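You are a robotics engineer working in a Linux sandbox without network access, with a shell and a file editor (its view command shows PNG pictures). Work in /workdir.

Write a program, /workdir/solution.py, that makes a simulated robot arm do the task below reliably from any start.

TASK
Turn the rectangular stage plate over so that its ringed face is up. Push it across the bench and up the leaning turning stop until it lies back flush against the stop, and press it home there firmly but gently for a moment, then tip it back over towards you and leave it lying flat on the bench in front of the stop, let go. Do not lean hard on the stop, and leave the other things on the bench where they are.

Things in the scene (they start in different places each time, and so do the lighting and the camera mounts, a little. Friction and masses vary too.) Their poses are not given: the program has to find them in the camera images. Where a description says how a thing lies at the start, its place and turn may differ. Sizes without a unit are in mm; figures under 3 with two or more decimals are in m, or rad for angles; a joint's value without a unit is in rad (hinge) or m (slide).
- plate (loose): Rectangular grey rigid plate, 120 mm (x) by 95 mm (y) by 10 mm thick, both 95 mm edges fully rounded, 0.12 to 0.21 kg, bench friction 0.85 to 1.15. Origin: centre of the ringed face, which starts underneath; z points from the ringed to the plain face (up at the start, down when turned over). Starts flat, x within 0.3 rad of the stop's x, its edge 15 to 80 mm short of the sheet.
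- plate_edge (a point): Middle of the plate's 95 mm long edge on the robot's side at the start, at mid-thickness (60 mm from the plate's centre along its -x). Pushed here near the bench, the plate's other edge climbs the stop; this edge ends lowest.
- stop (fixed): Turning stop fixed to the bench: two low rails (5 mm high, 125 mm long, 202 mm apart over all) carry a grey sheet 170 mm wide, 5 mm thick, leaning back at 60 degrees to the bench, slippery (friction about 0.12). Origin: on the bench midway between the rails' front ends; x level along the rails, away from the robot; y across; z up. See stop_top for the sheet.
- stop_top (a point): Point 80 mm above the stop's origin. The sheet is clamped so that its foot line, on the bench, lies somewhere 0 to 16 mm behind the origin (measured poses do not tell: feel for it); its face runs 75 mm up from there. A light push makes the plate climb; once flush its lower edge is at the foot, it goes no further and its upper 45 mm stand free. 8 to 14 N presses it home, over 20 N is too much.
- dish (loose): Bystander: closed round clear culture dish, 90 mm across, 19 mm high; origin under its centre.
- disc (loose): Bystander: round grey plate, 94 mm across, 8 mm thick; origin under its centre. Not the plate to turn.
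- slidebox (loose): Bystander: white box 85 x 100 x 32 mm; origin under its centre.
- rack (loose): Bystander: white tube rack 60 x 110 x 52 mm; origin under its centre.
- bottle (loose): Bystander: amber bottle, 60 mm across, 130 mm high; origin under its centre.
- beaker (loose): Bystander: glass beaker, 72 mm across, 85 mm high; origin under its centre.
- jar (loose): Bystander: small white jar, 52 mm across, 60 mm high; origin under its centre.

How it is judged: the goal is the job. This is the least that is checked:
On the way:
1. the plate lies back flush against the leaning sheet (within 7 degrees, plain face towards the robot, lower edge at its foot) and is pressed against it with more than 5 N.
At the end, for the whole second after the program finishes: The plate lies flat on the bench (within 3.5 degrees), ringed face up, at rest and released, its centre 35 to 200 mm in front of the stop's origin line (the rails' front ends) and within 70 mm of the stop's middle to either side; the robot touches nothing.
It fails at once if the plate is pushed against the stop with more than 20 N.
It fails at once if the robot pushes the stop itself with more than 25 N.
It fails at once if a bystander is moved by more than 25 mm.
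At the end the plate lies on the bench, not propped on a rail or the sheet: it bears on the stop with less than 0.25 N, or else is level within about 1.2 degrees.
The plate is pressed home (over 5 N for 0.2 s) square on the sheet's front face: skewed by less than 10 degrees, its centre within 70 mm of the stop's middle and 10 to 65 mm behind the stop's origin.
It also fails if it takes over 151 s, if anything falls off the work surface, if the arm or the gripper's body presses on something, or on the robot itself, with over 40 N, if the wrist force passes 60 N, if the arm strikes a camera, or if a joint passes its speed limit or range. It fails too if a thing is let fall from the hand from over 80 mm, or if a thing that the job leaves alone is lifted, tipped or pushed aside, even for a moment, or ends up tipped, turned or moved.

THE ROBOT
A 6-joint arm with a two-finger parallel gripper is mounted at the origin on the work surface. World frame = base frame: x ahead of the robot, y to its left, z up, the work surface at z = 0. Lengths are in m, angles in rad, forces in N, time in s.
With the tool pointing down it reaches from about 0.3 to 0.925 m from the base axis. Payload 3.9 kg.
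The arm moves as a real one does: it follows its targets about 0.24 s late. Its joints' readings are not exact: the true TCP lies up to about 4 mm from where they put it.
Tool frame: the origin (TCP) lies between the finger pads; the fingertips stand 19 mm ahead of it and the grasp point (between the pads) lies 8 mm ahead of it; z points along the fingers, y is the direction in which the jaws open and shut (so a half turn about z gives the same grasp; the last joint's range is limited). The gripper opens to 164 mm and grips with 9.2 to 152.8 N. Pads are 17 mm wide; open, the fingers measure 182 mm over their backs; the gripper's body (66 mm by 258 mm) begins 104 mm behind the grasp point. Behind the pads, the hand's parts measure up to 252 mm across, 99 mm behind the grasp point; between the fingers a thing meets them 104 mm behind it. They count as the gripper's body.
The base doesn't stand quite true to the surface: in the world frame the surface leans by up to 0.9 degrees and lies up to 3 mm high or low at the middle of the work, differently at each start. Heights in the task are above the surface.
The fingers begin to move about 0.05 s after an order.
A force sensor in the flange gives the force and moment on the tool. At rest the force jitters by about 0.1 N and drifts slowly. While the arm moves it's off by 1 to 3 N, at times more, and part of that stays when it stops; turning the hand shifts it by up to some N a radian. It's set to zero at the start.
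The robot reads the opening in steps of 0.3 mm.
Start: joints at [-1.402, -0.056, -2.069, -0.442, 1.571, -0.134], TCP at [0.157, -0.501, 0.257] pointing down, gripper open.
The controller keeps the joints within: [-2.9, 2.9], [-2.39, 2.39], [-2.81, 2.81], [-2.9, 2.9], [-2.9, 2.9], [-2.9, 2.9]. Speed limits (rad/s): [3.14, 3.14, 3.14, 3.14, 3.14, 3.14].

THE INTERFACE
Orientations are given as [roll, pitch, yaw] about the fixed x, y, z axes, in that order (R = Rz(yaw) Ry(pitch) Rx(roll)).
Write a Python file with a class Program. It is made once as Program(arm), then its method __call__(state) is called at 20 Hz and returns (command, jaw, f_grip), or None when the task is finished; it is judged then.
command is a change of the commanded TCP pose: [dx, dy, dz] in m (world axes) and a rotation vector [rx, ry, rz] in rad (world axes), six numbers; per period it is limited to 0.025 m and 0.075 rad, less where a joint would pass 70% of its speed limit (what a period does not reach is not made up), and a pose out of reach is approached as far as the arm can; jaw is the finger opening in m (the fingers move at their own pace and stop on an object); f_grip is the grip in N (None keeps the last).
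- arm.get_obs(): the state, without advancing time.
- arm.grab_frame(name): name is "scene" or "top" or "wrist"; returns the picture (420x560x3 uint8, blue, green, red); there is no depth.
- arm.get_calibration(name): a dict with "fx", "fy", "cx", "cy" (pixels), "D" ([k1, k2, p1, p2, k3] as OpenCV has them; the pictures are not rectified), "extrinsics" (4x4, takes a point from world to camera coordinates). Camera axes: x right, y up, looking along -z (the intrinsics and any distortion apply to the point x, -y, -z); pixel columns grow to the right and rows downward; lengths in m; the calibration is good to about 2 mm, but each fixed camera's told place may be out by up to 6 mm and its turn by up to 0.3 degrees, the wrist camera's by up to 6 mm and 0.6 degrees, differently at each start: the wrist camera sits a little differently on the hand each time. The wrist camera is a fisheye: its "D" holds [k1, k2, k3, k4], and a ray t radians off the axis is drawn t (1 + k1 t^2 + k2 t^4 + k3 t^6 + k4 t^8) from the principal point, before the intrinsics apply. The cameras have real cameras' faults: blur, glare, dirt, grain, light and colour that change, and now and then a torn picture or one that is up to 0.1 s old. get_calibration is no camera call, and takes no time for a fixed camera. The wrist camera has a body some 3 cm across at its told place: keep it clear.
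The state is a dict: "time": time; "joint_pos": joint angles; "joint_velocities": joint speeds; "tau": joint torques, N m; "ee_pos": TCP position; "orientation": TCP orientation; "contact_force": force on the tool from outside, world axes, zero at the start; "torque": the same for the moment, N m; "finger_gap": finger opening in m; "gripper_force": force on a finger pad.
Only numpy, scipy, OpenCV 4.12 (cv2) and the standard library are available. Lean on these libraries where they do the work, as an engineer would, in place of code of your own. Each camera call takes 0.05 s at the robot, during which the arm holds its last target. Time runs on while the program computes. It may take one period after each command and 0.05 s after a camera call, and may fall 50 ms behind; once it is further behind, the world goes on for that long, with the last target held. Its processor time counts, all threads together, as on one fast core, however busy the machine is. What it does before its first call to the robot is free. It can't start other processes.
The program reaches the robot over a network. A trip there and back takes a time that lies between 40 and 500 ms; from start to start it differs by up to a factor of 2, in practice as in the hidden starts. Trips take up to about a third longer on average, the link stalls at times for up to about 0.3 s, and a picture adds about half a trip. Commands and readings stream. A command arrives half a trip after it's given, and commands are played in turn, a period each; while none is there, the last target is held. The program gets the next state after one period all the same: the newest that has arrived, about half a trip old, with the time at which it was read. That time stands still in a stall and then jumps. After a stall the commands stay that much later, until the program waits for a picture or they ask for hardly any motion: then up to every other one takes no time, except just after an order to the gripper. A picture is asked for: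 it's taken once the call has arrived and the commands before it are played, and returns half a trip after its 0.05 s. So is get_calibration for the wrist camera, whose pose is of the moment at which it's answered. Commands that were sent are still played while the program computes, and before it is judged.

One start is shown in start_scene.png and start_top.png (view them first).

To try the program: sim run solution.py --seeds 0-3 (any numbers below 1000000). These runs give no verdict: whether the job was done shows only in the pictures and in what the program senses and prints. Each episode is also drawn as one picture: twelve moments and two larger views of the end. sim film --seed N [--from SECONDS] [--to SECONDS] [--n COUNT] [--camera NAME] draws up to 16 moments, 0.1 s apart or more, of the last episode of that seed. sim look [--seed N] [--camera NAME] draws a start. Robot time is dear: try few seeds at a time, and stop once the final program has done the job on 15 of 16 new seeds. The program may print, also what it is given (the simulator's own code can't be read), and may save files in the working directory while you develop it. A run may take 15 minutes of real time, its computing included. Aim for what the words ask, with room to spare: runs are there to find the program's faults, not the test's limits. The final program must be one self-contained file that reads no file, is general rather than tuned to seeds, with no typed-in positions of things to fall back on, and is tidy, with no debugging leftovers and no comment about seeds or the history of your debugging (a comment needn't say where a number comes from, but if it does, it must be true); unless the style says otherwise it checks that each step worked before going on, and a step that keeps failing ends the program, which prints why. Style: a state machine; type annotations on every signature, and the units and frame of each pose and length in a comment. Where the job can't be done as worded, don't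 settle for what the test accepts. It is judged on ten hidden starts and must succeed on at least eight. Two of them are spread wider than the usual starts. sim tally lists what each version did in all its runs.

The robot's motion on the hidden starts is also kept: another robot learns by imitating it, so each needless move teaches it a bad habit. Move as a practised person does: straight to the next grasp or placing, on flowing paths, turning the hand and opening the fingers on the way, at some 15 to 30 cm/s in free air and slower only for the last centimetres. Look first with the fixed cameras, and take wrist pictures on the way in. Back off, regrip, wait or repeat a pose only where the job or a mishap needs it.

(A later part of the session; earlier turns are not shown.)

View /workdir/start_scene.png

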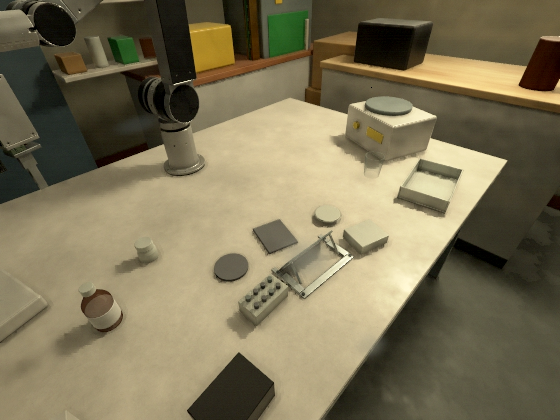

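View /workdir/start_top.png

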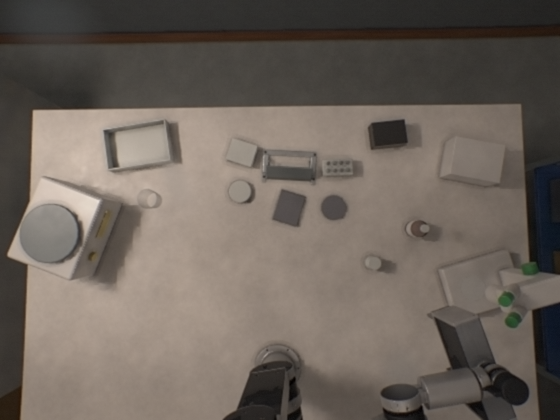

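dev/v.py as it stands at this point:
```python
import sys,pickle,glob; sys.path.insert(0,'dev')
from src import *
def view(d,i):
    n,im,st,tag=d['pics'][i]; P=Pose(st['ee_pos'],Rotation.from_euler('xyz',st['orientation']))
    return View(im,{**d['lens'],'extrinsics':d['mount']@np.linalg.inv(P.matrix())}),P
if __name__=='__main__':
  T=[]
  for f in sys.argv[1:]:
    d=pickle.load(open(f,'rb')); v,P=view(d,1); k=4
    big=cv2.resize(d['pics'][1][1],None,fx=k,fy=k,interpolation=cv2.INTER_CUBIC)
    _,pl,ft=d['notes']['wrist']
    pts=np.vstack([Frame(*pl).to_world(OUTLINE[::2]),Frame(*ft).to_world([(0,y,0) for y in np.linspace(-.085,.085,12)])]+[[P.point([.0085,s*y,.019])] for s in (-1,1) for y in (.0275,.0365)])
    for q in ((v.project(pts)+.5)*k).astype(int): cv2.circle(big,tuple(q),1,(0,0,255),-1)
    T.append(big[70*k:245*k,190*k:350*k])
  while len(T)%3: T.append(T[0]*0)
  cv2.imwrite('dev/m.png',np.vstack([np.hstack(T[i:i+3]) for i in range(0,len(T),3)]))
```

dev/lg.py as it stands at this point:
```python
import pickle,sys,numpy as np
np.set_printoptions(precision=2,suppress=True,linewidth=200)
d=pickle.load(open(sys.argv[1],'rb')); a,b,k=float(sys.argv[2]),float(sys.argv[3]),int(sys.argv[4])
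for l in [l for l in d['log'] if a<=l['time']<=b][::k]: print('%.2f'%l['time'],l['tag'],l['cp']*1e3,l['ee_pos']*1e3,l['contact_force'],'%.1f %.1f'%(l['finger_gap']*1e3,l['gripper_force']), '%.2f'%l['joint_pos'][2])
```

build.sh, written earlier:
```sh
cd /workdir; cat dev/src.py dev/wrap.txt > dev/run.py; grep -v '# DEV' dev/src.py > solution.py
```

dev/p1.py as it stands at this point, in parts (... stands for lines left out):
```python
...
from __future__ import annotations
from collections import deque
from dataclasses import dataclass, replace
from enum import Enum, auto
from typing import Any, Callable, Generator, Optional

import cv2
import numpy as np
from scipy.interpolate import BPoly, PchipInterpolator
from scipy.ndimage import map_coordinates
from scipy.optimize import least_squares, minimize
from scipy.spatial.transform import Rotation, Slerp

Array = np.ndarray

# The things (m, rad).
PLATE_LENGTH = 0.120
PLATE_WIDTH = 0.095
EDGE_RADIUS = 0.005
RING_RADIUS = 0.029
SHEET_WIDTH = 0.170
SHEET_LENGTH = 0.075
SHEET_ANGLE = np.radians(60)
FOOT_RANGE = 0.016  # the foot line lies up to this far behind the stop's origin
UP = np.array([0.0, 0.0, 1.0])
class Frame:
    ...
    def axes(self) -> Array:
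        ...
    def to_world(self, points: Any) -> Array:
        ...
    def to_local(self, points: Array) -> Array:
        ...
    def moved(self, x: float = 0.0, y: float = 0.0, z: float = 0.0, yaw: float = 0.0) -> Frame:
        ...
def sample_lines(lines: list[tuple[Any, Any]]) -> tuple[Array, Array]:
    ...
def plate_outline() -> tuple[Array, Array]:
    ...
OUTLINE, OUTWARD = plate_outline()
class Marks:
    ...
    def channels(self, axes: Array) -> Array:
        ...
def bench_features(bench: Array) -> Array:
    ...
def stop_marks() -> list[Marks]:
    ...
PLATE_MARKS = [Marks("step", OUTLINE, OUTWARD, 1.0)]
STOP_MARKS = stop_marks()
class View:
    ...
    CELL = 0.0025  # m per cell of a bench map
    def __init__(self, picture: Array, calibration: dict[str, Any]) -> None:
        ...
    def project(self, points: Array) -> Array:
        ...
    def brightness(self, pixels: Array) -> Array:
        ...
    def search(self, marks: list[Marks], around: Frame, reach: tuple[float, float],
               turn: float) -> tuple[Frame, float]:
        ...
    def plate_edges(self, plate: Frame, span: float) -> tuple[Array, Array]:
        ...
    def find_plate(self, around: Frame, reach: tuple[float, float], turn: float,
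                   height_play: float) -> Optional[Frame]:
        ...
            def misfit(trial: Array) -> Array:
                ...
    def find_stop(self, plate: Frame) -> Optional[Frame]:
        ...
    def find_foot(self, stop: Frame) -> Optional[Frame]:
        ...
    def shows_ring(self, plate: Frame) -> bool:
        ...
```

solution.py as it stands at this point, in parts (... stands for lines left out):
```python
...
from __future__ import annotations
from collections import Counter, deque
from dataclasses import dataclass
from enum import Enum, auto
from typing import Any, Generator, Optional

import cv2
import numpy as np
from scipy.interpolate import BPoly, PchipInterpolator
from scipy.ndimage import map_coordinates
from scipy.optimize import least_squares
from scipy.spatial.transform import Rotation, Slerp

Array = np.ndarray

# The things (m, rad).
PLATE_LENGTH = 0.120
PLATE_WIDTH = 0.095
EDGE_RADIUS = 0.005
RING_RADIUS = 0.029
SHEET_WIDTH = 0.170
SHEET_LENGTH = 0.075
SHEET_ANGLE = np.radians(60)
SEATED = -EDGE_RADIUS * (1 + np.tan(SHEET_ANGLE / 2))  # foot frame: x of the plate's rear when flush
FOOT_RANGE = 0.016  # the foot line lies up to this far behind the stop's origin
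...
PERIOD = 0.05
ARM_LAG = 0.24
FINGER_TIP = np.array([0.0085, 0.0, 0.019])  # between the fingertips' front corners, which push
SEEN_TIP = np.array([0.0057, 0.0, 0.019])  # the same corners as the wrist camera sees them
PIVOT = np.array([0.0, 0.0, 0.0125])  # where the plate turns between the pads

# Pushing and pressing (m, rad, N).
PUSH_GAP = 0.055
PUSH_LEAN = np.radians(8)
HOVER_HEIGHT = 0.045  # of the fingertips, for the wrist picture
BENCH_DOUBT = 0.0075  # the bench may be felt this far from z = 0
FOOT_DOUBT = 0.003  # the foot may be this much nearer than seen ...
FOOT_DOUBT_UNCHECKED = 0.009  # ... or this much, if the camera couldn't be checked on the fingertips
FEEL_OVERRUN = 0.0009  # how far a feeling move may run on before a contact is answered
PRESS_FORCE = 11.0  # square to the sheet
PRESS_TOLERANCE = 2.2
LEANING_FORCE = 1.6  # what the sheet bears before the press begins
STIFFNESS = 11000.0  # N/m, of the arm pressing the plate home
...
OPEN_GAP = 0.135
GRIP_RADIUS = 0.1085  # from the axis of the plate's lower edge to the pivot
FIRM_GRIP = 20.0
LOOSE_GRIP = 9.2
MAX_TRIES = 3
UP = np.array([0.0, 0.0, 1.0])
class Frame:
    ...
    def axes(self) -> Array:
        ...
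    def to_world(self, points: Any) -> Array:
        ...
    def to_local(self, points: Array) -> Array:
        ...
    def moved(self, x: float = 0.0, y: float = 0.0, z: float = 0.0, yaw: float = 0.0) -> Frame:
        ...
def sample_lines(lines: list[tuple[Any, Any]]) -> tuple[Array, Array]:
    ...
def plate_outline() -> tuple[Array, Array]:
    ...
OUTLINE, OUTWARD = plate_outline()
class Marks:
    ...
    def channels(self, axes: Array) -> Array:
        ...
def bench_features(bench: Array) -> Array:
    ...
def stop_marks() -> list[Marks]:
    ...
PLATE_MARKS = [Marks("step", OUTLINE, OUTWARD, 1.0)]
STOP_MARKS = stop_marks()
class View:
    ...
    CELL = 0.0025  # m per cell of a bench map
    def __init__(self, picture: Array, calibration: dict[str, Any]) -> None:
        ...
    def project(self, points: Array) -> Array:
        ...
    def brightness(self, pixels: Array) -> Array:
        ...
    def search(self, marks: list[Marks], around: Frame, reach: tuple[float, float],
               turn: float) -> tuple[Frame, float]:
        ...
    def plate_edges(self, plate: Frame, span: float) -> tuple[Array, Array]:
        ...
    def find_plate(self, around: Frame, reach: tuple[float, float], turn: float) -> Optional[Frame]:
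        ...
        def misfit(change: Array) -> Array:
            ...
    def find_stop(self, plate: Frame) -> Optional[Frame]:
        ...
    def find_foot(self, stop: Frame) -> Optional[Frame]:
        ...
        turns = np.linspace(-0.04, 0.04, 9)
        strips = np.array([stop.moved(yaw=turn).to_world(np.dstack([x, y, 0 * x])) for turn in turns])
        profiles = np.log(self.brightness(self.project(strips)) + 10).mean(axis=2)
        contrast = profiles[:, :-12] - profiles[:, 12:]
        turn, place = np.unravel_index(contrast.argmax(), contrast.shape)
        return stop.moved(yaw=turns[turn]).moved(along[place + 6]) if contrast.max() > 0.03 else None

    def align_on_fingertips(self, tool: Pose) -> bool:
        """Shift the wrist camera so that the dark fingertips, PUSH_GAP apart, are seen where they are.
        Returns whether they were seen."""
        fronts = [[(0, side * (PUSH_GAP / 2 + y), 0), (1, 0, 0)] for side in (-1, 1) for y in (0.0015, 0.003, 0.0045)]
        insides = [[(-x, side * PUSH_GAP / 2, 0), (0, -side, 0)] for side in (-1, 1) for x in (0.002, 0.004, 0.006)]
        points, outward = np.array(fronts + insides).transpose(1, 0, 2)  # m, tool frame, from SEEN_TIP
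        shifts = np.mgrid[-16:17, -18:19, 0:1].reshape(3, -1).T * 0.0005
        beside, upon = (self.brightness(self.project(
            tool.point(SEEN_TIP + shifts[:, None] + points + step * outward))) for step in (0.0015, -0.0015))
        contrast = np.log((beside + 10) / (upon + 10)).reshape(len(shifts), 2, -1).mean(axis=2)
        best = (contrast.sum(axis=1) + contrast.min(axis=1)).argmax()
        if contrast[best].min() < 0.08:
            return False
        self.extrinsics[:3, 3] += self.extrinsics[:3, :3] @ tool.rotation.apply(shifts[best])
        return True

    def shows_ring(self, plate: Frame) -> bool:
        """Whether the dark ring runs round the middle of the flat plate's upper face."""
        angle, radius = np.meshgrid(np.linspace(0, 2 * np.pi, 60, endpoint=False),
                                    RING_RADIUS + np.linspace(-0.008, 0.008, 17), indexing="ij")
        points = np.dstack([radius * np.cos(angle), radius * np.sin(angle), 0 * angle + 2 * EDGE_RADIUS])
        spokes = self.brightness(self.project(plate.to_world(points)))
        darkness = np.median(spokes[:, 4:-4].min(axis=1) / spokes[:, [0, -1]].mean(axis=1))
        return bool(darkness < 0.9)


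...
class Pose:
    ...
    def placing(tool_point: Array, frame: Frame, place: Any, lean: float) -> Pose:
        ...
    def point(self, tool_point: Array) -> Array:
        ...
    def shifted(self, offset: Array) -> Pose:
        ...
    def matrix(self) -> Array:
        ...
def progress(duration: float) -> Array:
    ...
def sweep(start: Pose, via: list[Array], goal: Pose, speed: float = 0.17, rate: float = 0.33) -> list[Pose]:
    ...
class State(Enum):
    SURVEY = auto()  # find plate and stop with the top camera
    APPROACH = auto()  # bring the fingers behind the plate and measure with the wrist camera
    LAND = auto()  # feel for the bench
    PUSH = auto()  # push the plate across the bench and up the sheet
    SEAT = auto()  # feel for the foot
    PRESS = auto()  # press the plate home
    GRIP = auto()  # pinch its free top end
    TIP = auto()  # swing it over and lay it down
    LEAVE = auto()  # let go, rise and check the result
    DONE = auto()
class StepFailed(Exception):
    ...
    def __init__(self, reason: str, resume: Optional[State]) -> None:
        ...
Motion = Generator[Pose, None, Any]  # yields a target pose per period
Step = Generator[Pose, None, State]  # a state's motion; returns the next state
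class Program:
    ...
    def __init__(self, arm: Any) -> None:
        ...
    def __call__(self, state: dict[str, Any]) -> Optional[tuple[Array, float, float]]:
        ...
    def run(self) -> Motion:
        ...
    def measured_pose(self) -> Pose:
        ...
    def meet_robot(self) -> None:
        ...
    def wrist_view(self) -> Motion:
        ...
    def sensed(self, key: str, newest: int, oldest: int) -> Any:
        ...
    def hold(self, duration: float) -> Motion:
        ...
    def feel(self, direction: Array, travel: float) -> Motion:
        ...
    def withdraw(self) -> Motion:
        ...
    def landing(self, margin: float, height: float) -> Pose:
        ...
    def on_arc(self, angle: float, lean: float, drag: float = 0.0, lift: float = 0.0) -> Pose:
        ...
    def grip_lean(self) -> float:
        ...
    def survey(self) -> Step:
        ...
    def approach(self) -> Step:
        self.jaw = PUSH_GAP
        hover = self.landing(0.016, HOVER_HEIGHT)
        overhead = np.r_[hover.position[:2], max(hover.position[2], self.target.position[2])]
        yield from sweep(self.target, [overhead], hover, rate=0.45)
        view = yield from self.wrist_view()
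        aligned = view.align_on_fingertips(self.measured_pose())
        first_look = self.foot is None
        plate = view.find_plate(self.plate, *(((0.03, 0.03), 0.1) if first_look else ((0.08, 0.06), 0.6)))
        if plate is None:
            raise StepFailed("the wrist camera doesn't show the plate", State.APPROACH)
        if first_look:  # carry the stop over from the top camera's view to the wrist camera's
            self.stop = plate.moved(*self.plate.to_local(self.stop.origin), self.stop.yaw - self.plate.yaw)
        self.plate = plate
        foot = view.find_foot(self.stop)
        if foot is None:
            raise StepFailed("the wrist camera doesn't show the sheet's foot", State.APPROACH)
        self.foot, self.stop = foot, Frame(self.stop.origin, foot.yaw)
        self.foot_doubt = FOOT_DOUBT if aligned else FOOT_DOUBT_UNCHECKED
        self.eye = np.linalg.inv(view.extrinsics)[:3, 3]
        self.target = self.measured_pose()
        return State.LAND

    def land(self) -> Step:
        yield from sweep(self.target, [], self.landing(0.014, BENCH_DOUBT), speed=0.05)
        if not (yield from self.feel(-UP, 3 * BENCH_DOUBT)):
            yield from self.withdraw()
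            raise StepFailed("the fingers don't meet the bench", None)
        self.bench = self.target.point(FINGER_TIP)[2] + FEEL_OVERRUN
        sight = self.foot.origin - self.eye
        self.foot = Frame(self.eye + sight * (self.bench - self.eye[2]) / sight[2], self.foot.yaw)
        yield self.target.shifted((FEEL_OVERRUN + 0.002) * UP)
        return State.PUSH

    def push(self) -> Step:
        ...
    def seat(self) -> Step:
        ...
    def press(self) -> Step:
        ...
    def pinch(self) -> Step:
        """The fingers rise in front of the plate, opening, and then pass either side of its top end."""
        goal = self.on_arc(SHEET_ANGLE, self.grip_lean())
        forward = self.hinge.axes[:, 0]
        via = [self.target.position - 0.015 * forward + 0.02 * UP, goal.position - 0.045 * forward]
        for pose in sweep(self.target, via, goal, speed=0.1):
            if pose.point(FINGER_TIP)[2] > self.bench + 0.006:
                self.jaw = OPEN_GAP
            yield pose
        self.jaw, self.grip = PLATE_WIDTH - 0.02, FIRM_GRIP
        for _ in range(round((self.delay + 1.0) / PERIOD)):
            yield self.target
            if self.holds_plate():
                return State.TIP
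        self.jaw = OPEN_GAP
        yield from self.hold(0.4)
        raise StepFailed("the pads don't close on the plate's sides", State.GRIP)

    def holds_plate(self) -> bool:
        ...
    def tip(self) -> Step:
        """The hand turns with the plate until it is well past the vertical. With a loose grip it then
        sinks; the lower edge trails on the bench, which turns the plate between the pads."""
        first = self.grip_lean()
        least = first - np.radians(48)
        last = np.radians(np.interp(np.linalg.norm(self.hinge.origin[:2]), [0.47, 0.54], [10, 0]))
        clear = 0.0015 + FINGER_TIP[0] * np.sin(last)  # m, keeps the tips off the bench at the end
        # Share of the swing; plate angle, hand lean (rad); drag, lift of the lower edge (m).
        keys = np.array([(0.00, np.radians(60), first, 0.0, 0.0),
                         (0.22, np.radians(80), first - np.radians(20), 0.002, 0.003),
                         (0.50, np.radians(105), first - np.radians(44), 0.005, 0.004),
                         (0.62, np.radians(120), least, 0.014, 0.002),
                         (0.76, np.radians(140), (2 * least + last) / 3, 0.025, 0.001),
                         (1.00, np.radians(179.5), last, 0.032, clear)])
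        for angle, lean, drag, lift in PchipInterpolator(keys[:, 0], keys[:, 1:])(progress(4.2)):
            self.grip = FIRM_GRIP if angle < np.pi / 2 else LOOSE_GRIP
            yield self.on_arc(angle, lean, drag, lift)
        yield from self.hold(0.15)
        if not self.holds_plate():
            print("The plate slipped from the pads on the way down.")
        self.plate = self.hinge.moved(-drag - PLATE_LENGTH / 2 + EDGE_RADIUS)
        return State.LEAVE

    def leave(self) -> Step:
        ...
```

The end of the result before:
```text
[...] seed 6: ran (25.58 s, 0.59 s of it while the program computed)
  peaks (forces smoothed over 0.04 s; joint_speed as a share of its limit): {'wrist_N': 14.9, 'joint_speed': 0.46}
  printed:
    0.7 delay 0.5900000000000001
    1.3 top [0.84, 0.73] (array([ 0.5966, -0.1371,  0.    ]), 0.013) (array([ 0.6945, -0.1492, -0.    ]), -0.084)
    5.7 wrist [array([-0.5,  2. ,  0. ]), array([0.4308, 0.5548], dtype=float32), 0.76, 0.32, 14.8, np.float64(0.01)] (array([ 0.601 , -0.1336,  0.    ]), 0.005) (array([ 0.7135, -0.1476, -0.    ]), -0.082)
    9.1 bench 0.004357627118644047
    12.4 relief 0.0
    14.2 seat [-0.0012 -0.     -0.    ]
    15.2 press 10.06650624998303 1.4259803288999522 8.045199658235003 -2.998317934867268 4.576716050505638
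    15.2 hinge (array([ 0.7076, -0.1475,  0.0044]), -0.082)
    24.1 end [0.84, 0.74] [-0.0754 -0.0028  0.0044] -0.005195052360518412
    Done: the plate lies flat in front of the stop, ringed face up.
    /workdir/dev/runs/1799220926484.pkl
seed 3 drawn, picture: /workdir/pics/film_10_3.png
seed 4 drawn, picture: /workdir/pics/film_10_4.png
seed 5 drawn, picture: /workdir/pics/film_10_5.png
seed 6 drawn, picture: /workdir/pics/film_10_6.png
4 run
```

```bash
cd /workdir; python3 - <<'E'
import sys,pickle,glob; sys.path.insert(0,'dev')
from v import *
T=[]
for f in ['26579','27177','27108','26484']:
    d=pickle.load(open('dev/runs/17992209%s.pkl'%f,'rb')); v,P=view(d,1); k=4
    print(np.linalg.inv(d['mount'])[:3,3].round(4), Rotation.from_matrix(d['mount'][:3,:3]).as_rotvec().round(3), d['lens']['fx'],d['lens']['cy'])
    big=cv2.resize(d['pics'][1][1],None,fx=k,fy=k,interpolation=cv2.INTER_CUBIC)
    body=P.point(np.array([(.033,y,-.096) for y in np.linspace(-.129,.129,30)]))
    for q in ((v.project(body)+.5)*k).astype(int): cv2.circle(big,tuple(q),1,(0,255,0),-1)
    v.align_on_fingertips(P)
    _,pl,ft=d['notes']['wrist']
    pts=np.vstack([Frame(*pl).to_world(OUTLINE[::2]),Frame(*ft).to_world([(0,y,0) for y in np.linspace(-.085,.085,12)])]+[[P.point(np.array([.0057,s*y,.019]))] for s in (-1,1) for y in (.0275,.0345)])
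    for q in ((v.project(pts)+.5)*k).astype(int): cv2.circle(big,tuple(q),1,(0,0,255),-1)
    T.append(big[70*k:250*k,150*k:400*k])
cv2.imwrite('dev/m.png',np.vstack([np.hstack(T[i:i+2]) for i in range(0,len(T),2)]))
E
```

View /workdir/dev/m.png

```text
[ 0.0667  0.0205 -0.2147] [-2.12  -2.123 -0.203] 189.95666666666668 211.65833333333333
[ 0.0667  0.0205 -0.2147] [-2.12  -2.123 -0.203] 189.95666666666668 211.65833333333333
[ 0.0667  0.0205 -0.2147] [-2.12  -2.123 -0.203] 189.95666666666668 211.65833333333333
[ 0.0667  0.0205 -0.2147] [-2.12  -2.123 -0.203] 189.95666666666668 211.65833333333333
```

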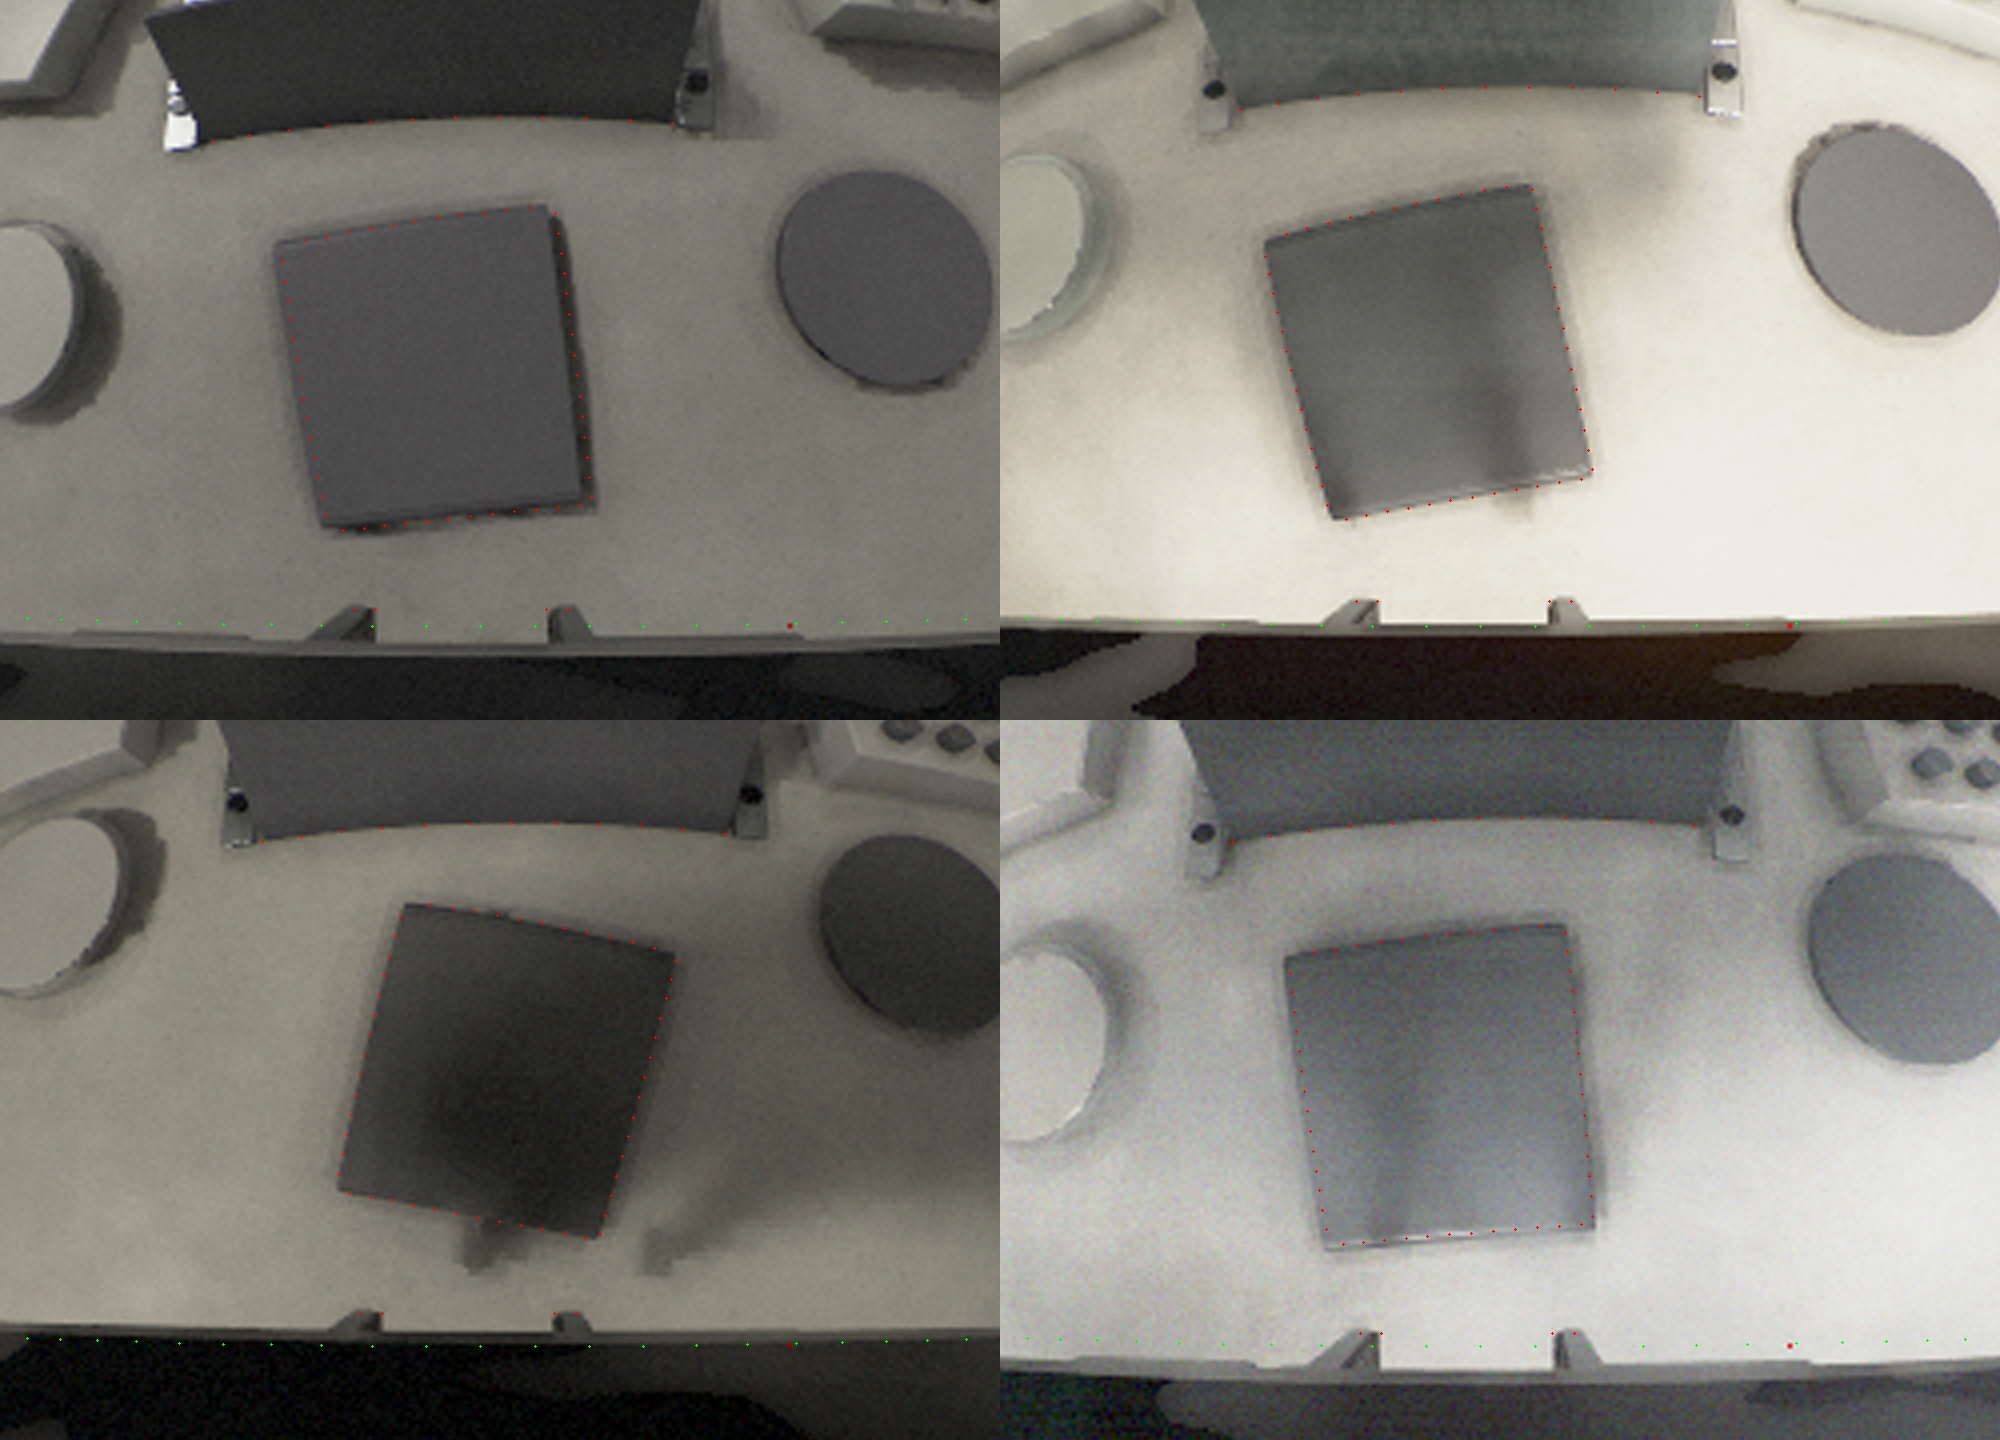

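```bash
cd /workdir; python3 - <<'E'
s=open('dev/src.py').read()
def rep(a,b):
    global s
    assert s.count(a)==1,(s.count(a),a); s=s.replace(a,b)
def span(a,b,new):
    global s
    i=s.index(a); j=s.index(b,i); s=s[:i]+new+s[j:]
span('    def align_on_fingertips','    def shows_ring','''    def align_on_fingertips(self, tool: Pose, gap: float) -> bool:
        """Shift the wrist camera so that the dark fingertips, `gap` (m) apart, are seen where they are.
        Returns whether they were seen."""
        fronts = [[(0, side * (gap / 2 + y), 0), (1, 0, 0)] for side in (-1, 1) for y in (0.0015, 0.003, 0.0045)]
        insides = [[(-x, side * gap / 2, 0), (0, -side, 0)] for side in (-1, 1) for x in (0.002, 0.0035, 0.005)]
        points, outward = np.array(fronts + insides).transpose(1, 0, 2)  # m, tool frame, from SEEN_TIP

        def contrasts(shifts: Array) -> Array:
            """Per shift (m, tool frame), the step in grey value across each of the four edges."""
            beside, upon = (self.brightness(self.project(tool.point(SEEN_TIP + shifts[:, None] + points + d * outward)))
                            for d in (0.0011, -0.0011))
            return (beside - upon).reshape(len(shifts), 4, -1).mean(axis=2)

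        def cost(shift: Array) -> float:
            return -float(contrasts(shift[None]).sum())

        grid = np.mgrid[-10:11, -10:11, -6:7:3].reshape(3, -1).T * 0.001
        start = grid[np.sqrt(contrasts(grid).clip(0)).sum(axis=1).argmax()]
        shift = minimize(cost, start, method="Nelder-Mead", options={
            "initial_simplex": start + 0.001 * np.eye(4, 3), "xatol": 1e-4, "fatol": 0.1}).x
        self.dbg += [(shift * 1e3).round(1), contrasts(shift[None])[0].round()]  # DEV
        if contrasts(shift[None]).min() < 5 or np.abs(shift).max() > 0.012:
            return False
        self.extrinsics[:3, 3] += self.extrinsics[:3, :3] @ tool.rotation.apply(shift)
        return True

''')
rep('import least_squares','import least_squares, minimize')
rep('''        self.jaw = PUSH_GAP
        hover''','''        self.jaw = OPEN_GAP
        hover''')
rep('(self.measured_pose())\n        first','(self.measured_pose(), OPEN_GAP)\n        first')
rep('''    def land(self) -> Step:
''','''    def land(self) -> Step:
        self.jaw = PUSH_GAP
''')
rep('FOOT_DOUBT = 0.003','FOOT_DOUBT = 0.005')
open('dev/src.py','w').write(s)
E
python3 - <<'E'
import sys,pickle,glob,time; sys.path.insert(0,'/workdir/dev')
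from v import *
for f in ['26579','27177','27108','26484']:
    d=pickle.load(open('/workdir/dev/runs/17992209%s.pkl'%f,'rb')); v,P=view(d,1); t=time.time(); print(v.align_on_fingertips(P,.055),v.dbg,time.time()-t)
    v,P=view(d,-1); print('   ',v.align_on_fingertips(P,.12),v.dbg)
E
python3 dev/lg.py dev/runs/1799220926579.pkl 15 30 3 | grep -v PUSH
```

```text
True [array([ 1.9,  0.1, -2.3]), array([33., 26., 48., 43.], dtype=float32)] 0.014560461044311523
    True [array([ 2.2,  0.3, -4.4]), array([46., 32., 62., 48.], dtype=float32)]
True [array([3.1, 0.2, 4.5]), array([67., 49., 78., 90.], dtype=float32)] 0.015530109405517578
    True [array([3.5, 0.9, 2.2]), array([ 71.,  65., 102., 106.], dtype=float32)]
True [array([7.1, 2.2, 0.8]), array([43., 37., 61., 58.], dtype=float32)] 0.011482477188110352
    True [array([7. , 2.3, 0.6]), array([49., 40., 60., 55.], dtype=float32)]
True [array([ 1.7,  2.2, -6.1]), array([56., 48., 81., 86.], dtype=float32)] 0.012363433837890625
    True [array([ 1.8,  2.4, -6.8]), array([56., 54., 79., 78.], dtype=float32)]
15.01 LAND [435.68 -49.24  16.4 ] [435.66 -49.22  17.34] [-3.15  0.08 -0.19] 55.0 0.0 -2.49
15.17 LAND [435.68 -49.24  16.2 ] [435.66 -49.22  17.13] [-2.96  0.3   0.04] 55.0 0.0 -2.49
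15.32 LAND [435.68 -49.24  15.99] [435.66 -49.23  16.92] [-2.98  0.24  0.04] 55.0 0.0 -2.49
15.46 LAND [435.68 -49.24  15.79] [435.69 -49.22  16.75] [-3.18  0.12  0.88] 55.0 0.5 -2.49
18.77 SEAT [610.57 -43.    20.47] [597.03 -43.49  20.23] [-4.28  0.39 -1.02] 55.0 0.5 -2.02
18.92 SEAT [610.78 -42.99  20.47] [602.98 -43.27  20.29] [-4.07 -0.02 -0.61] 55.0 0.5 -2.00
19.06 SEAT [610.98 -42.98  20.47] [606.73 -43.12  20.33] [-3.96 -0.19 -0.89] 55.0 0.6 -1.99
19.22 SEAT [611.18 -42.97  20.47] [609.07 -43.04  20.36] [-4.52  0.03 -0.97] 55.0 0.6 -1.98
19.36 SEAT [611.39 -42.97  20.47] [609.97 -43.01  20.37] [-4.52 -0.34 -0.73] 55.0 0.6 -1.98
19.50 SEAT [611.59 -42.96  20.47] [610.4  -43.    20.38] [-4.5  -0.37 -0.92] 55.0 0.6 -1.98
19.66 SEAT [611.79 -42.95  20.47] [610.68 -42.99  20.37] [-4.92 -0.27 -0.7 ] 55.0 0.8 -1.98
19.80 PRESS [612.11 -42.94  20.9 ] [610.76 -42.99  20.31] [-6.49 -0.45  0.57] 55.0 1.7 -1.98
19.97 PRESS [612.36 -42.93  21.33] [610.87 -43.    20.25] [-8.75 -0.5   2.37] 55.0 2.9 -1.98
20.12 PRESS [612.36 -42.93  21.33] [610.94 -42.99  20.2 ] [-10.52  -0.65   4.05] 55.0 4.0 -1.98
20.26 PRESS [612.36 -42.93  21.33] [610.99 -42.99  20.17] [-12.46  -0.84   5.87] 55.0 5.0 -1.98
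20.41 PRESS [612.36 -42.93  21.33] [611.02 -42.98  20.17] [-13.5   -0.76   5.95] 55.0 5.5 -1.97
20.55 PRESS [612.36 -42.93  21.33] [611.04 -42.98  20.21] [-13.56  -1.1    4.94] 55.0 5.5 -1.97
20.71 PRESS [612.36 -42.93  21.33] [611.04 -42.99  20.22] [-13.28  -1.33   4.3 ] 55.0 5.4 -1.97
20.86 GRIP [612.33 -42.93  21.37] [611.04 -42.98  20.23] [-13.43  -1.46   3.95] 55.0 5.4 -1.97
21.75 GRIP [610.88 -42.99  23.81] [611.04 -42.98  20.23] [-13.42  -1.16   4.09] 55.0 5.4 -1.97
21.90 GRIP [609.21 -43.05  33.54] [611.04 -42.98  20.23] [-13.27  -1.23   3.89] 55.0 5.4 -1.97
22.05 GRIP [613.37 -42.9   50.69] [611.05 -42.98  20.23] [-13.37  -1.27   3.94] 55.0 5.4 -1.97
22.20 GRIP [624.86 -42.49  70.78] [611.05 -42.98  20.24] [-13.05  -1.12   3.94] 55.0 5.2 -1.97
22.34 GRIP [641.65 -41.89  88.79] [611.11 -43.16  21.  ] [-4.58 -0.15 -0.71] 64.3 0.6 -1.97
22.51 GRIP [659.85 -41.24 100.6 ] [610.56 -42.43  26.89] [-3.52  0.32 -0.83] 88.4 0.0 -1.95
22.65 GRIP [674.35 -40.72 105.25] [611.93 -42.46  37.17] [-3.32 -0.07 -0.3 ] 109.4 0.0 -1.89
22.80 GRIP [681.63 -40.46 106.  ] [619.39 -42.45  53.64] [-3.81 -0.34 -0.47] 130.7 0.0 -1.78
22.95 GRIP [682.92 -40.42 106.02] [632.57 -42.22  71.77] [-3.05 -0.28  1.03] 134.8 0.0 -1.62
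23.10 GRIP [682.92 -40.42 106.02] [649.03 -41.73  87.74] [-3.28  0.73 -0.08] 134.8 0.0 -1.43
23.24 GRIP [682.92 -40.42 106.02] [663.81 -41.12  98.01] [-1.89  0.59  0.21] 134.8 0.0 -1.26
23.40 GRIP [682.92 -40.42 106.02] [675.26 -40.44 103.51] [-1.71 -0.18 -0.18] 134.8 0.0 -1.12
23.56 GRIP [682.92 -40.42 106.02] [680.76 -40.02 105.4 ] [-2.29  0.49  0.  ] 130.7 0.0 -1.04
23.71 GRIP [682.92 -40.42 106.02] [682.42 -40.02 105.98] [-2.21  1.85  0.06] 110.4 0.3 -1.02
23.86 TIP [682.92 -40.42 106.02] [682.81 -40.13 106.06] [-2.45  1.42 -0.03] 94.9 20.0 -1.01
24.00 TIP [682.75 -40.42 106.14] [682.89 -40.16 106.01] [-2.45  1.34  0.2 ] 94.9 20.0 -1.01
24.15 TIP [682.03 -40.45 106.61] [682.9  -40.24 105.97] [-2.56  1.5  -0.03] 94.9 20.0 -1.00
24.30 TIP [680.45 -40.5  107.62] [682.89 -40.3  105.95] [-2.8   1.53  0.12] 94.9 20.0 -1.00
24.45 TIP [677.78 -40.6  109.27] [682.89 -40.33 105.94] [-2.62  1.31 -0.06] 94.9 20.0 -1.00
24.60 TIP [673.82 -40.74 111.55] [682.91 -40.34 105.94] [-2.57  1.45  0.3 ] 94.9 20.0 -1.00
24.76 TIP [668.45 -40.93 114.35] [682.72 -40.32 105.93] [-1.99  1.15  0.87] 94.9 20.0 -1.01
24.89 TIP [661.61 -41.18 117.46] [681.72 -40.2  106.51] [-2.02  1.03 -0.32] 94.9 20.0 -1.03
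25.05 TIP [653.28 -41.47 120.56] [679.75 -40.3  107.71] [-1.57  1.36 -0.73] 94.9 20.0 -1.07
25.21 TIP [643.56 -41.82 123.25] [676.68 -40.55 109.5 ] [-1.9   0.39 -1.6 ] 94.9 20.0 -1.13
25.35 TIP [632.82 -42.2  125.17] [672.89 -40.83 111.67] [-1.83  0.07 -1.93] 94.9 20.0 -1.20
25.51 TIP [621.53 -42.61 126.21] [667.27 -41.09 114.59] [-1.95 -0.06 -1.95] 94.9 20.0 -1.30
25.65 TIP [609.44 -43.04 126.16] [660.88 -41.38 117.4 ] [-1.92  0.42 -1.68] 94.9 20.0 -1.41
25.80 TIP [596.18 -43.51 124.74] [652.7  -41.75 120.21] [-1.31  0.39 -1.33] 94.9 20.0 -1.53
25.95 TIP [580.88 -44.06 121.3 ] [643.27 -42.17 122.44] [-1.38 -0.05 -2.79] 94.9 20.0 -1.66
26.11 TIP [560.23 -44.79 114.  ] [632.51 -42.68 123.81] [-2.18  1.49 -1.2 ] 94.9 9.2 -1.82
26.25 TIP [540.56 -45.49 104.9 ] [622.51 -43.07 124.45] [-1.77  1.26  2.28] 94.9 9.2 -1.95
26.41 TIP [522.83 -46.13  94.1 ] [610.03 -43.52 124.24] [-2.24  1.76  5.48] 94.9 9.2 -2.10
26.55 TIP [508.99 -46.62  82.05] [596.8  -44.   122.69] [-3.13  1.62  6.08] 94.9 9.2 -2.22
26.70 TIP [498.61 -46.99  69.45] [579.01 -44.62 118.3 ] [-2.14  0.51 -0.9 ] 94.9 9.2 -2.33
26.85 TIP [491.09 -47.26  57.08] [559.06 -45.48 111.61] [-1.87  0.22 -1.57] 94.9 9.2 -2.41
27.00 TIP [486.17 -47.43  45.72] [539.8  -45.64 102.8 ] [-1.78 -0.28 -1.47] 94.9 9.2 -2.47
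27.16 TIP [483.33 -47.54  35.98] [522.54 -46.13  91.83] [-2.19 -0.15 -1.57] 94.9 9.2 -2.50
27.30 TIP [481.96 -47.58  28.25] [510.07 -46.65  81.1 ] [-2.56  0.88 -1.29] 94.9 9.2 -2.51
27.44 TIP [481.44 -47.6   22.66] [500.08 -47.01  69.14] [-1.83  0.39 -1.21] 94.9 9.2 -2.52
27.60 TIP [481.31 -47.61  19.1 ] [491.94 -47.52  56.19] [-0.98  0.07 -1.14] 94.9 9.2 -2.52
27.75 TIP [481.31 -47.61  17.28] [485.88 -47.75  44.61] [-2.6   0.   -0.69] 94.9 9.2 -2.52
27.90 TIP [481.32 -47.61  16.68] [483.42 -47.79  35.56] [-1.72  0.55 -1.  ] 94.9 9.2 -2.51
28.05 TIP [481.32 -47.61  16.64] [482.14 -47.76  28.3 ] [-2.48 -0.19 -0.49] 94.9 9.2 -2.51
28.20 LEAVE [481.32 -47.61  16.75] [481.55 -47.7   22.99] [-2.21 -0.84 -0.68] 94.9 9.2 -2.50
28.35 LEAVE [481.16 -47.61  22.14] [481.32 -47.65  19.55] [-2.32 -0.49 -0.17] 94.9 9.2 -2.49
28.50 LEAVE [479.18 -47.68  38.43] [481.26 -47.62  17.69] [-2.59 -0.2  -0.47] 94.9 9.2 -2.49
28.65 LEAVE [473.68 -47.88  61.38] [481.26 -47.61  16.94] [-3.44 -0.44  0.94] 94.9 10.1 -2.49
28.79 LEAVE [466.79 -48.13  82.34] [481.58 -47.99  17.02] [-2.41 -1.08  1.93] 102.9 1.0 -2.49
28.96 LEAVE [462.27 -48.29  94.28] [480.62 -47.53  18.08] [-2.5  -0.07 -1.38] 119.0 0.0 -2.49
29.09 LEAVE [461.33 -48.32  96.64] [480.08 -47.36  25.81] [-2.42 -0.11 -1.47] 120.1 0.0 -2.49
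29.26 LEAVE [461.33 -48.32  96.64] [477.38 -47.09  44.29] [-2.14  0.27 -0.79] 120.1 0.0 -2.49
29.41 LEAVE [461.33 -48.32  96.64] [472.45 -47.29  64.71] [-2.03  0.07  0.19] 120.1 0.0 -2.48
```

```bash
cd /workdir; cat > dev/an.py <<'E'
import sys,pickle,glob; sys.path.insert(0,'/workdir/dev')
from v import *
np.set_printoptions(precision=1,suppress=True,linewidth=220)
for f in sorted(glob.glob('/workdir/dev/runs/*.pkl')):
    d=pickle.load(open(f,'rb')); L=d['log']; H=Frame(*d['notes']['hinge'][0])
    T=[l for l in L if l['tag'] in('TIP',)]; po=lambda l:Pose(l['ee_pos'],Rotation.from_euler('xyz',l['orientation']))
    P0=po(T[8]); c=P0.rotation.inv().apply(H.origin+[0,0,.005]-P0.position)
    i0=L.index(T[0]) if 0 else [i for i,l in enumerate(L) if l['tag']=='TIP'][0]
    S=L[i0+20:i0+104:4]
    print(f[-9:]); print(' z ',np.array([H.to_local(po(l).point(c))[2]*1e3-5 for l in S][:11])); print(' Fz',np.array([l['contact_force'][2] for l in S]))
E
python3 dev/an.py
```

```text
26484.pkl
 z  [ -0.2   0.    0.4   1.    1.5   1.6   1.2   0.9   1.1  -1.5 -12.2]
 Fz [ 1.5  1.4  0.5  0.2  0.3 -0.7 -0.4 -1.4 -1.9 -1.8 -1.8 -1.3 -1.7 -0.5 -0.3  0.3  0.   0.3  0.1 -0.1 -0.5]
26579.pkl
 z  [-0.2  0.1  0.4  0.9  1.5  1.9  1.8  1.9  2.5  0.7 -6.1]
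 Fz [ 0.1 -0.7 -2.  -1.5 -1.7 -1.5 -2.6  2.3  5.6  0.2 -1.6 -1.4 -1.7 -1.2 -0.8 -0.5 -0.5 -0.9 -0.6  0.9  2.8]
27108.pkl
 z  [-0.3 -0.1  0.3  0.8  1.4  1.7  1.5  1.1  1.   0.5 -5.6]
 Fz [ 0.9  0.1 -0.4 -0.4 -1.  -1.5 -1.3 -1.2 -2.4 -0.3 -2.7 -1.1 -1.6 -0.1 -0.  -0.4 -0.7 -0.2 -0.2  0.2 -0. ]
27177.pkl
 z  [-0.4 -0.1  0.3  0.7  1.4  1.9  1.9  1.4  1.2  1.3 -3.4]
 Fz [-1.7 -2.8 -2.8 -2.6 -2.3 -2.6 -1.6 -0.4 -1.7 -0.9 -0.5  0.6 -0.2 -0.6 -0.6  0.2 -0.6  0.3 -0.1 -0.1  0.4]
```

```bash
cd /workdir; sed -i 's/0.002, 0.003),/0.002, 0.0035),/; s/0.005, 0.004),/0.005, 0.0055),/; s/least, 0.014, 0.002)/least, 0.014, 0.004)/; s/0.025, 0.001),/0.025, 0.002),/' dev/src.py; sh dev/build.sh; sim run dev/run.py --seeds 7,8,11,21,27,28 | grep -v -e Done -e relief -e hinge -e ' top '
```

```text
seed 7: ran (31.6 s, 0.56 s of it while the program computed)
  peaks (forces smoothed over 0.04 s; joint_speed as a share of its limit): {'wrist_N': 11.99, 'joint_speed': 0.45}
  printed:
    0.9 delay 0.6482999999999999
    7.0 wrist [array([ 1.6, -0.6, -3.4]), array([41., 28., 51., 48.], dtype=float32), 0.86, 0.33, 6.3, np.float64(0.04)] (array([0.6041, 0.1103, 0.    ]), -0.02) (array([0.7013, 0.1184, 0.    ]), -0.172)
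    10.7 bench 0.004443498380379411
    19.9 seat [ 0.0029 -0.012   0.    ]
    21.0 press 9.78544715795801 1.8343315630366857 8.005970961645115 -2.5041458464256205 4.443475306034088
    30.1 end [0.88, 0.66] [-0.0843 -0.0122  0.0044] 0.002848527486515151
    /workdir/dev/runs/1799221024781.pkl
seed 8: ran (31.24 s, 0.55 s of it while the program computed)
  peaks (forces smoothed over 0.04 s; joint_speed as a share of its limit): {'wrist_N': 19.06, 'joint_speed': 0.45}
  printed:
    0.7 delay 0.54
    6.3 wrist [array([ 0.8, -0.7, -3.1]), array([49., 60., 67., 79.], dtype=float32), 0.86, 0.33, 11.5, np.float64(0.01)] (array([0.4781, 0.1187, 0.    ]), -0.044) (array([0.5936, 0.1375, 0.    ]), 0.159)
    11.1 bench 0.0018166666666665692
    19.9 seat [ 0.0032  0.0119 -0.    ]
    20.9 press 10.419048854568217 0.44241318035247745 7.858726935448369 -4.026383374129797 4.60008691996336
    29.7 end [0.86, 0.6] [-0.0737  0.0125  0.0018] -0.006669700929040762
    /workdir/dev/runs/1799221024774.pkl
seed 11: ran (34.6 s, 0.57 s of it while the program computed)
  peaks (forces smoothed over 0.04 s; joint_speed as a share of its limit): {'wrist_N': 16.83, 'joint_speed': 0.46}
  printed:
    0.8 delay 0.6316999999999999
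    6.1 wrist [array([-2. ,  3.7, -0.2]), array([60., 57., 75., 78.], dtype=float32), 0.9, 0.35, 3.3, np.float64(0.01)] (array([ 0.5443, -0.0308,  0.    ]), -0.071) (array([ 0.6334, -0.0377,  0.    ]), -0.292)
    14.2 bench -0.001929270223207437
    22.9 seat [ 0.0023 -0.012  -0.    ]
    24.0 press 12.204761757718433 -0.3446554504873772 9.01166535802219 -5.600861254534056 5.406698361039162
    33.0 end [0.9, 0.69] [-0.0883 -0.0152 -0.0019] 0.001223018007669996
    /workdir/dev/runs/1799221023976.pkl
seed 21: ran (34.33 s, 0.57 s of it while the program computed)
  peaks (forces smoothed over 0.04 s; joint_speed as a share of its limit): {'wrist_N': 16.99, 'joint_speed': 0.41}
  printed:
    1.0 delay 0.6983
    7.1 wrist [array([ 4.7,  1.7, -3.3]), array([34., 29., 48., 40.], dtype=float32), 0.86, 0.64, 14.0, np.float64(0.02)] (array([0.4492, 0.1497, 0.    ]), -0.022) (array([0.5462, 0.1278, 0.    ]), -0.253)
    10.6 bench 0.004920120292138121
    20.8 seat [ 0.0033 -0.012   0.    ]
    21.9 press 11.611967101572839 -0.848890731282341 8.246172486174963 -5.7411444891140775 4.7037153225119255
    23.1 press 9.103506730994297 1.1071930464620678 7.051823969739623 -2.7928960603675144 3.8921094685792923
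    32.7 end [0.88, 0.55] [-0.0687 -0.0158  0.0049] 0.0036797532017365797
    /workdir/dev/runs/1799221024320.pkl
seed 27: ran (33.17 s, 0.53 s of it while the program computed)
  peaks (forces smoothed over 0.04 s; joint_speed as a share of its limit): {'wrist_N': 12.16, 'joint_speed': 0.47}
  printed:
    1.1 delay 0.7484
    6.8 wrist [array([ 3.2,  5. , -0. ]), array([61., 56., 83., 83.], dtype=float32), 0.85, 0.21, 16.8, np.float64(0.0)] (array([ 0.6181, -0.0306, -0.    ]), -0.214) (array([ 0.7313, -0.0246, -0.    ]), -0.117)
    11.5 bench 0.003709994655264422
    21.0 seat [ 0.0015 -0.012  -0.    ]
    22.2 press 9.800355921866338 1.9234725756115143 8.063452836216165 -2.434401846970914 4.636666400170345
    31.6 end [0.84, 0.62] [-0.0776 -0.0182  0.0037] -0.0007959733445466605
    /workdir/dev/runs/1799221039310.pkl
seed 28: ran (32.87 s, 0.52 s of it while the program computed)
  peaks (forces smoothed over 0.04 s; joint_speed as a share of its limit): {'wrist_N': 14.8, 'joint_speed': 0.45}
  printed:
    1.1 delay 0.7484
    7.1 wrist [array([ 6.1, -1.7,  0.5]), array([29., 23., 36., 32.], dtype=float32), 0.75, 0.08, 18.0, np.float64(0.01)] (array([0.5889, 0.0505, 0.    ]), -0.265) (array([ 0.6868, -0.0111,  0.    ]), -0.293)
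    11.4 bench 0.004130892570817614
    20.7 seat [0.0014 0.012  0.    ]
    21.9 press 8.899492186003302 1.436682842860554 7.039887089235141 -2.4055422539031657 4.117170218378305
    31.3 end [0.8, 0.79] [-0.0679  0.0142  0.0041] -0.0008598904288797393
    /workdir/dev/runs/1799221040067.pkl
seed 7 drawn, picture: /workdir/pics/film_16_7.png
seed 8 drawn, picture: /workdir/pics/film_16_8.png
seed 11 drawn, picture: /workdir/pics/film_16_11.png
seed 21 drawn, picture: /workdir/pics/film_16_21.png
seed 27 drawn, picture: /workdir/pics/film_16_27.png
seed 28 drawn, picture: /workdir/pics/film_16_28.png
6 run
```

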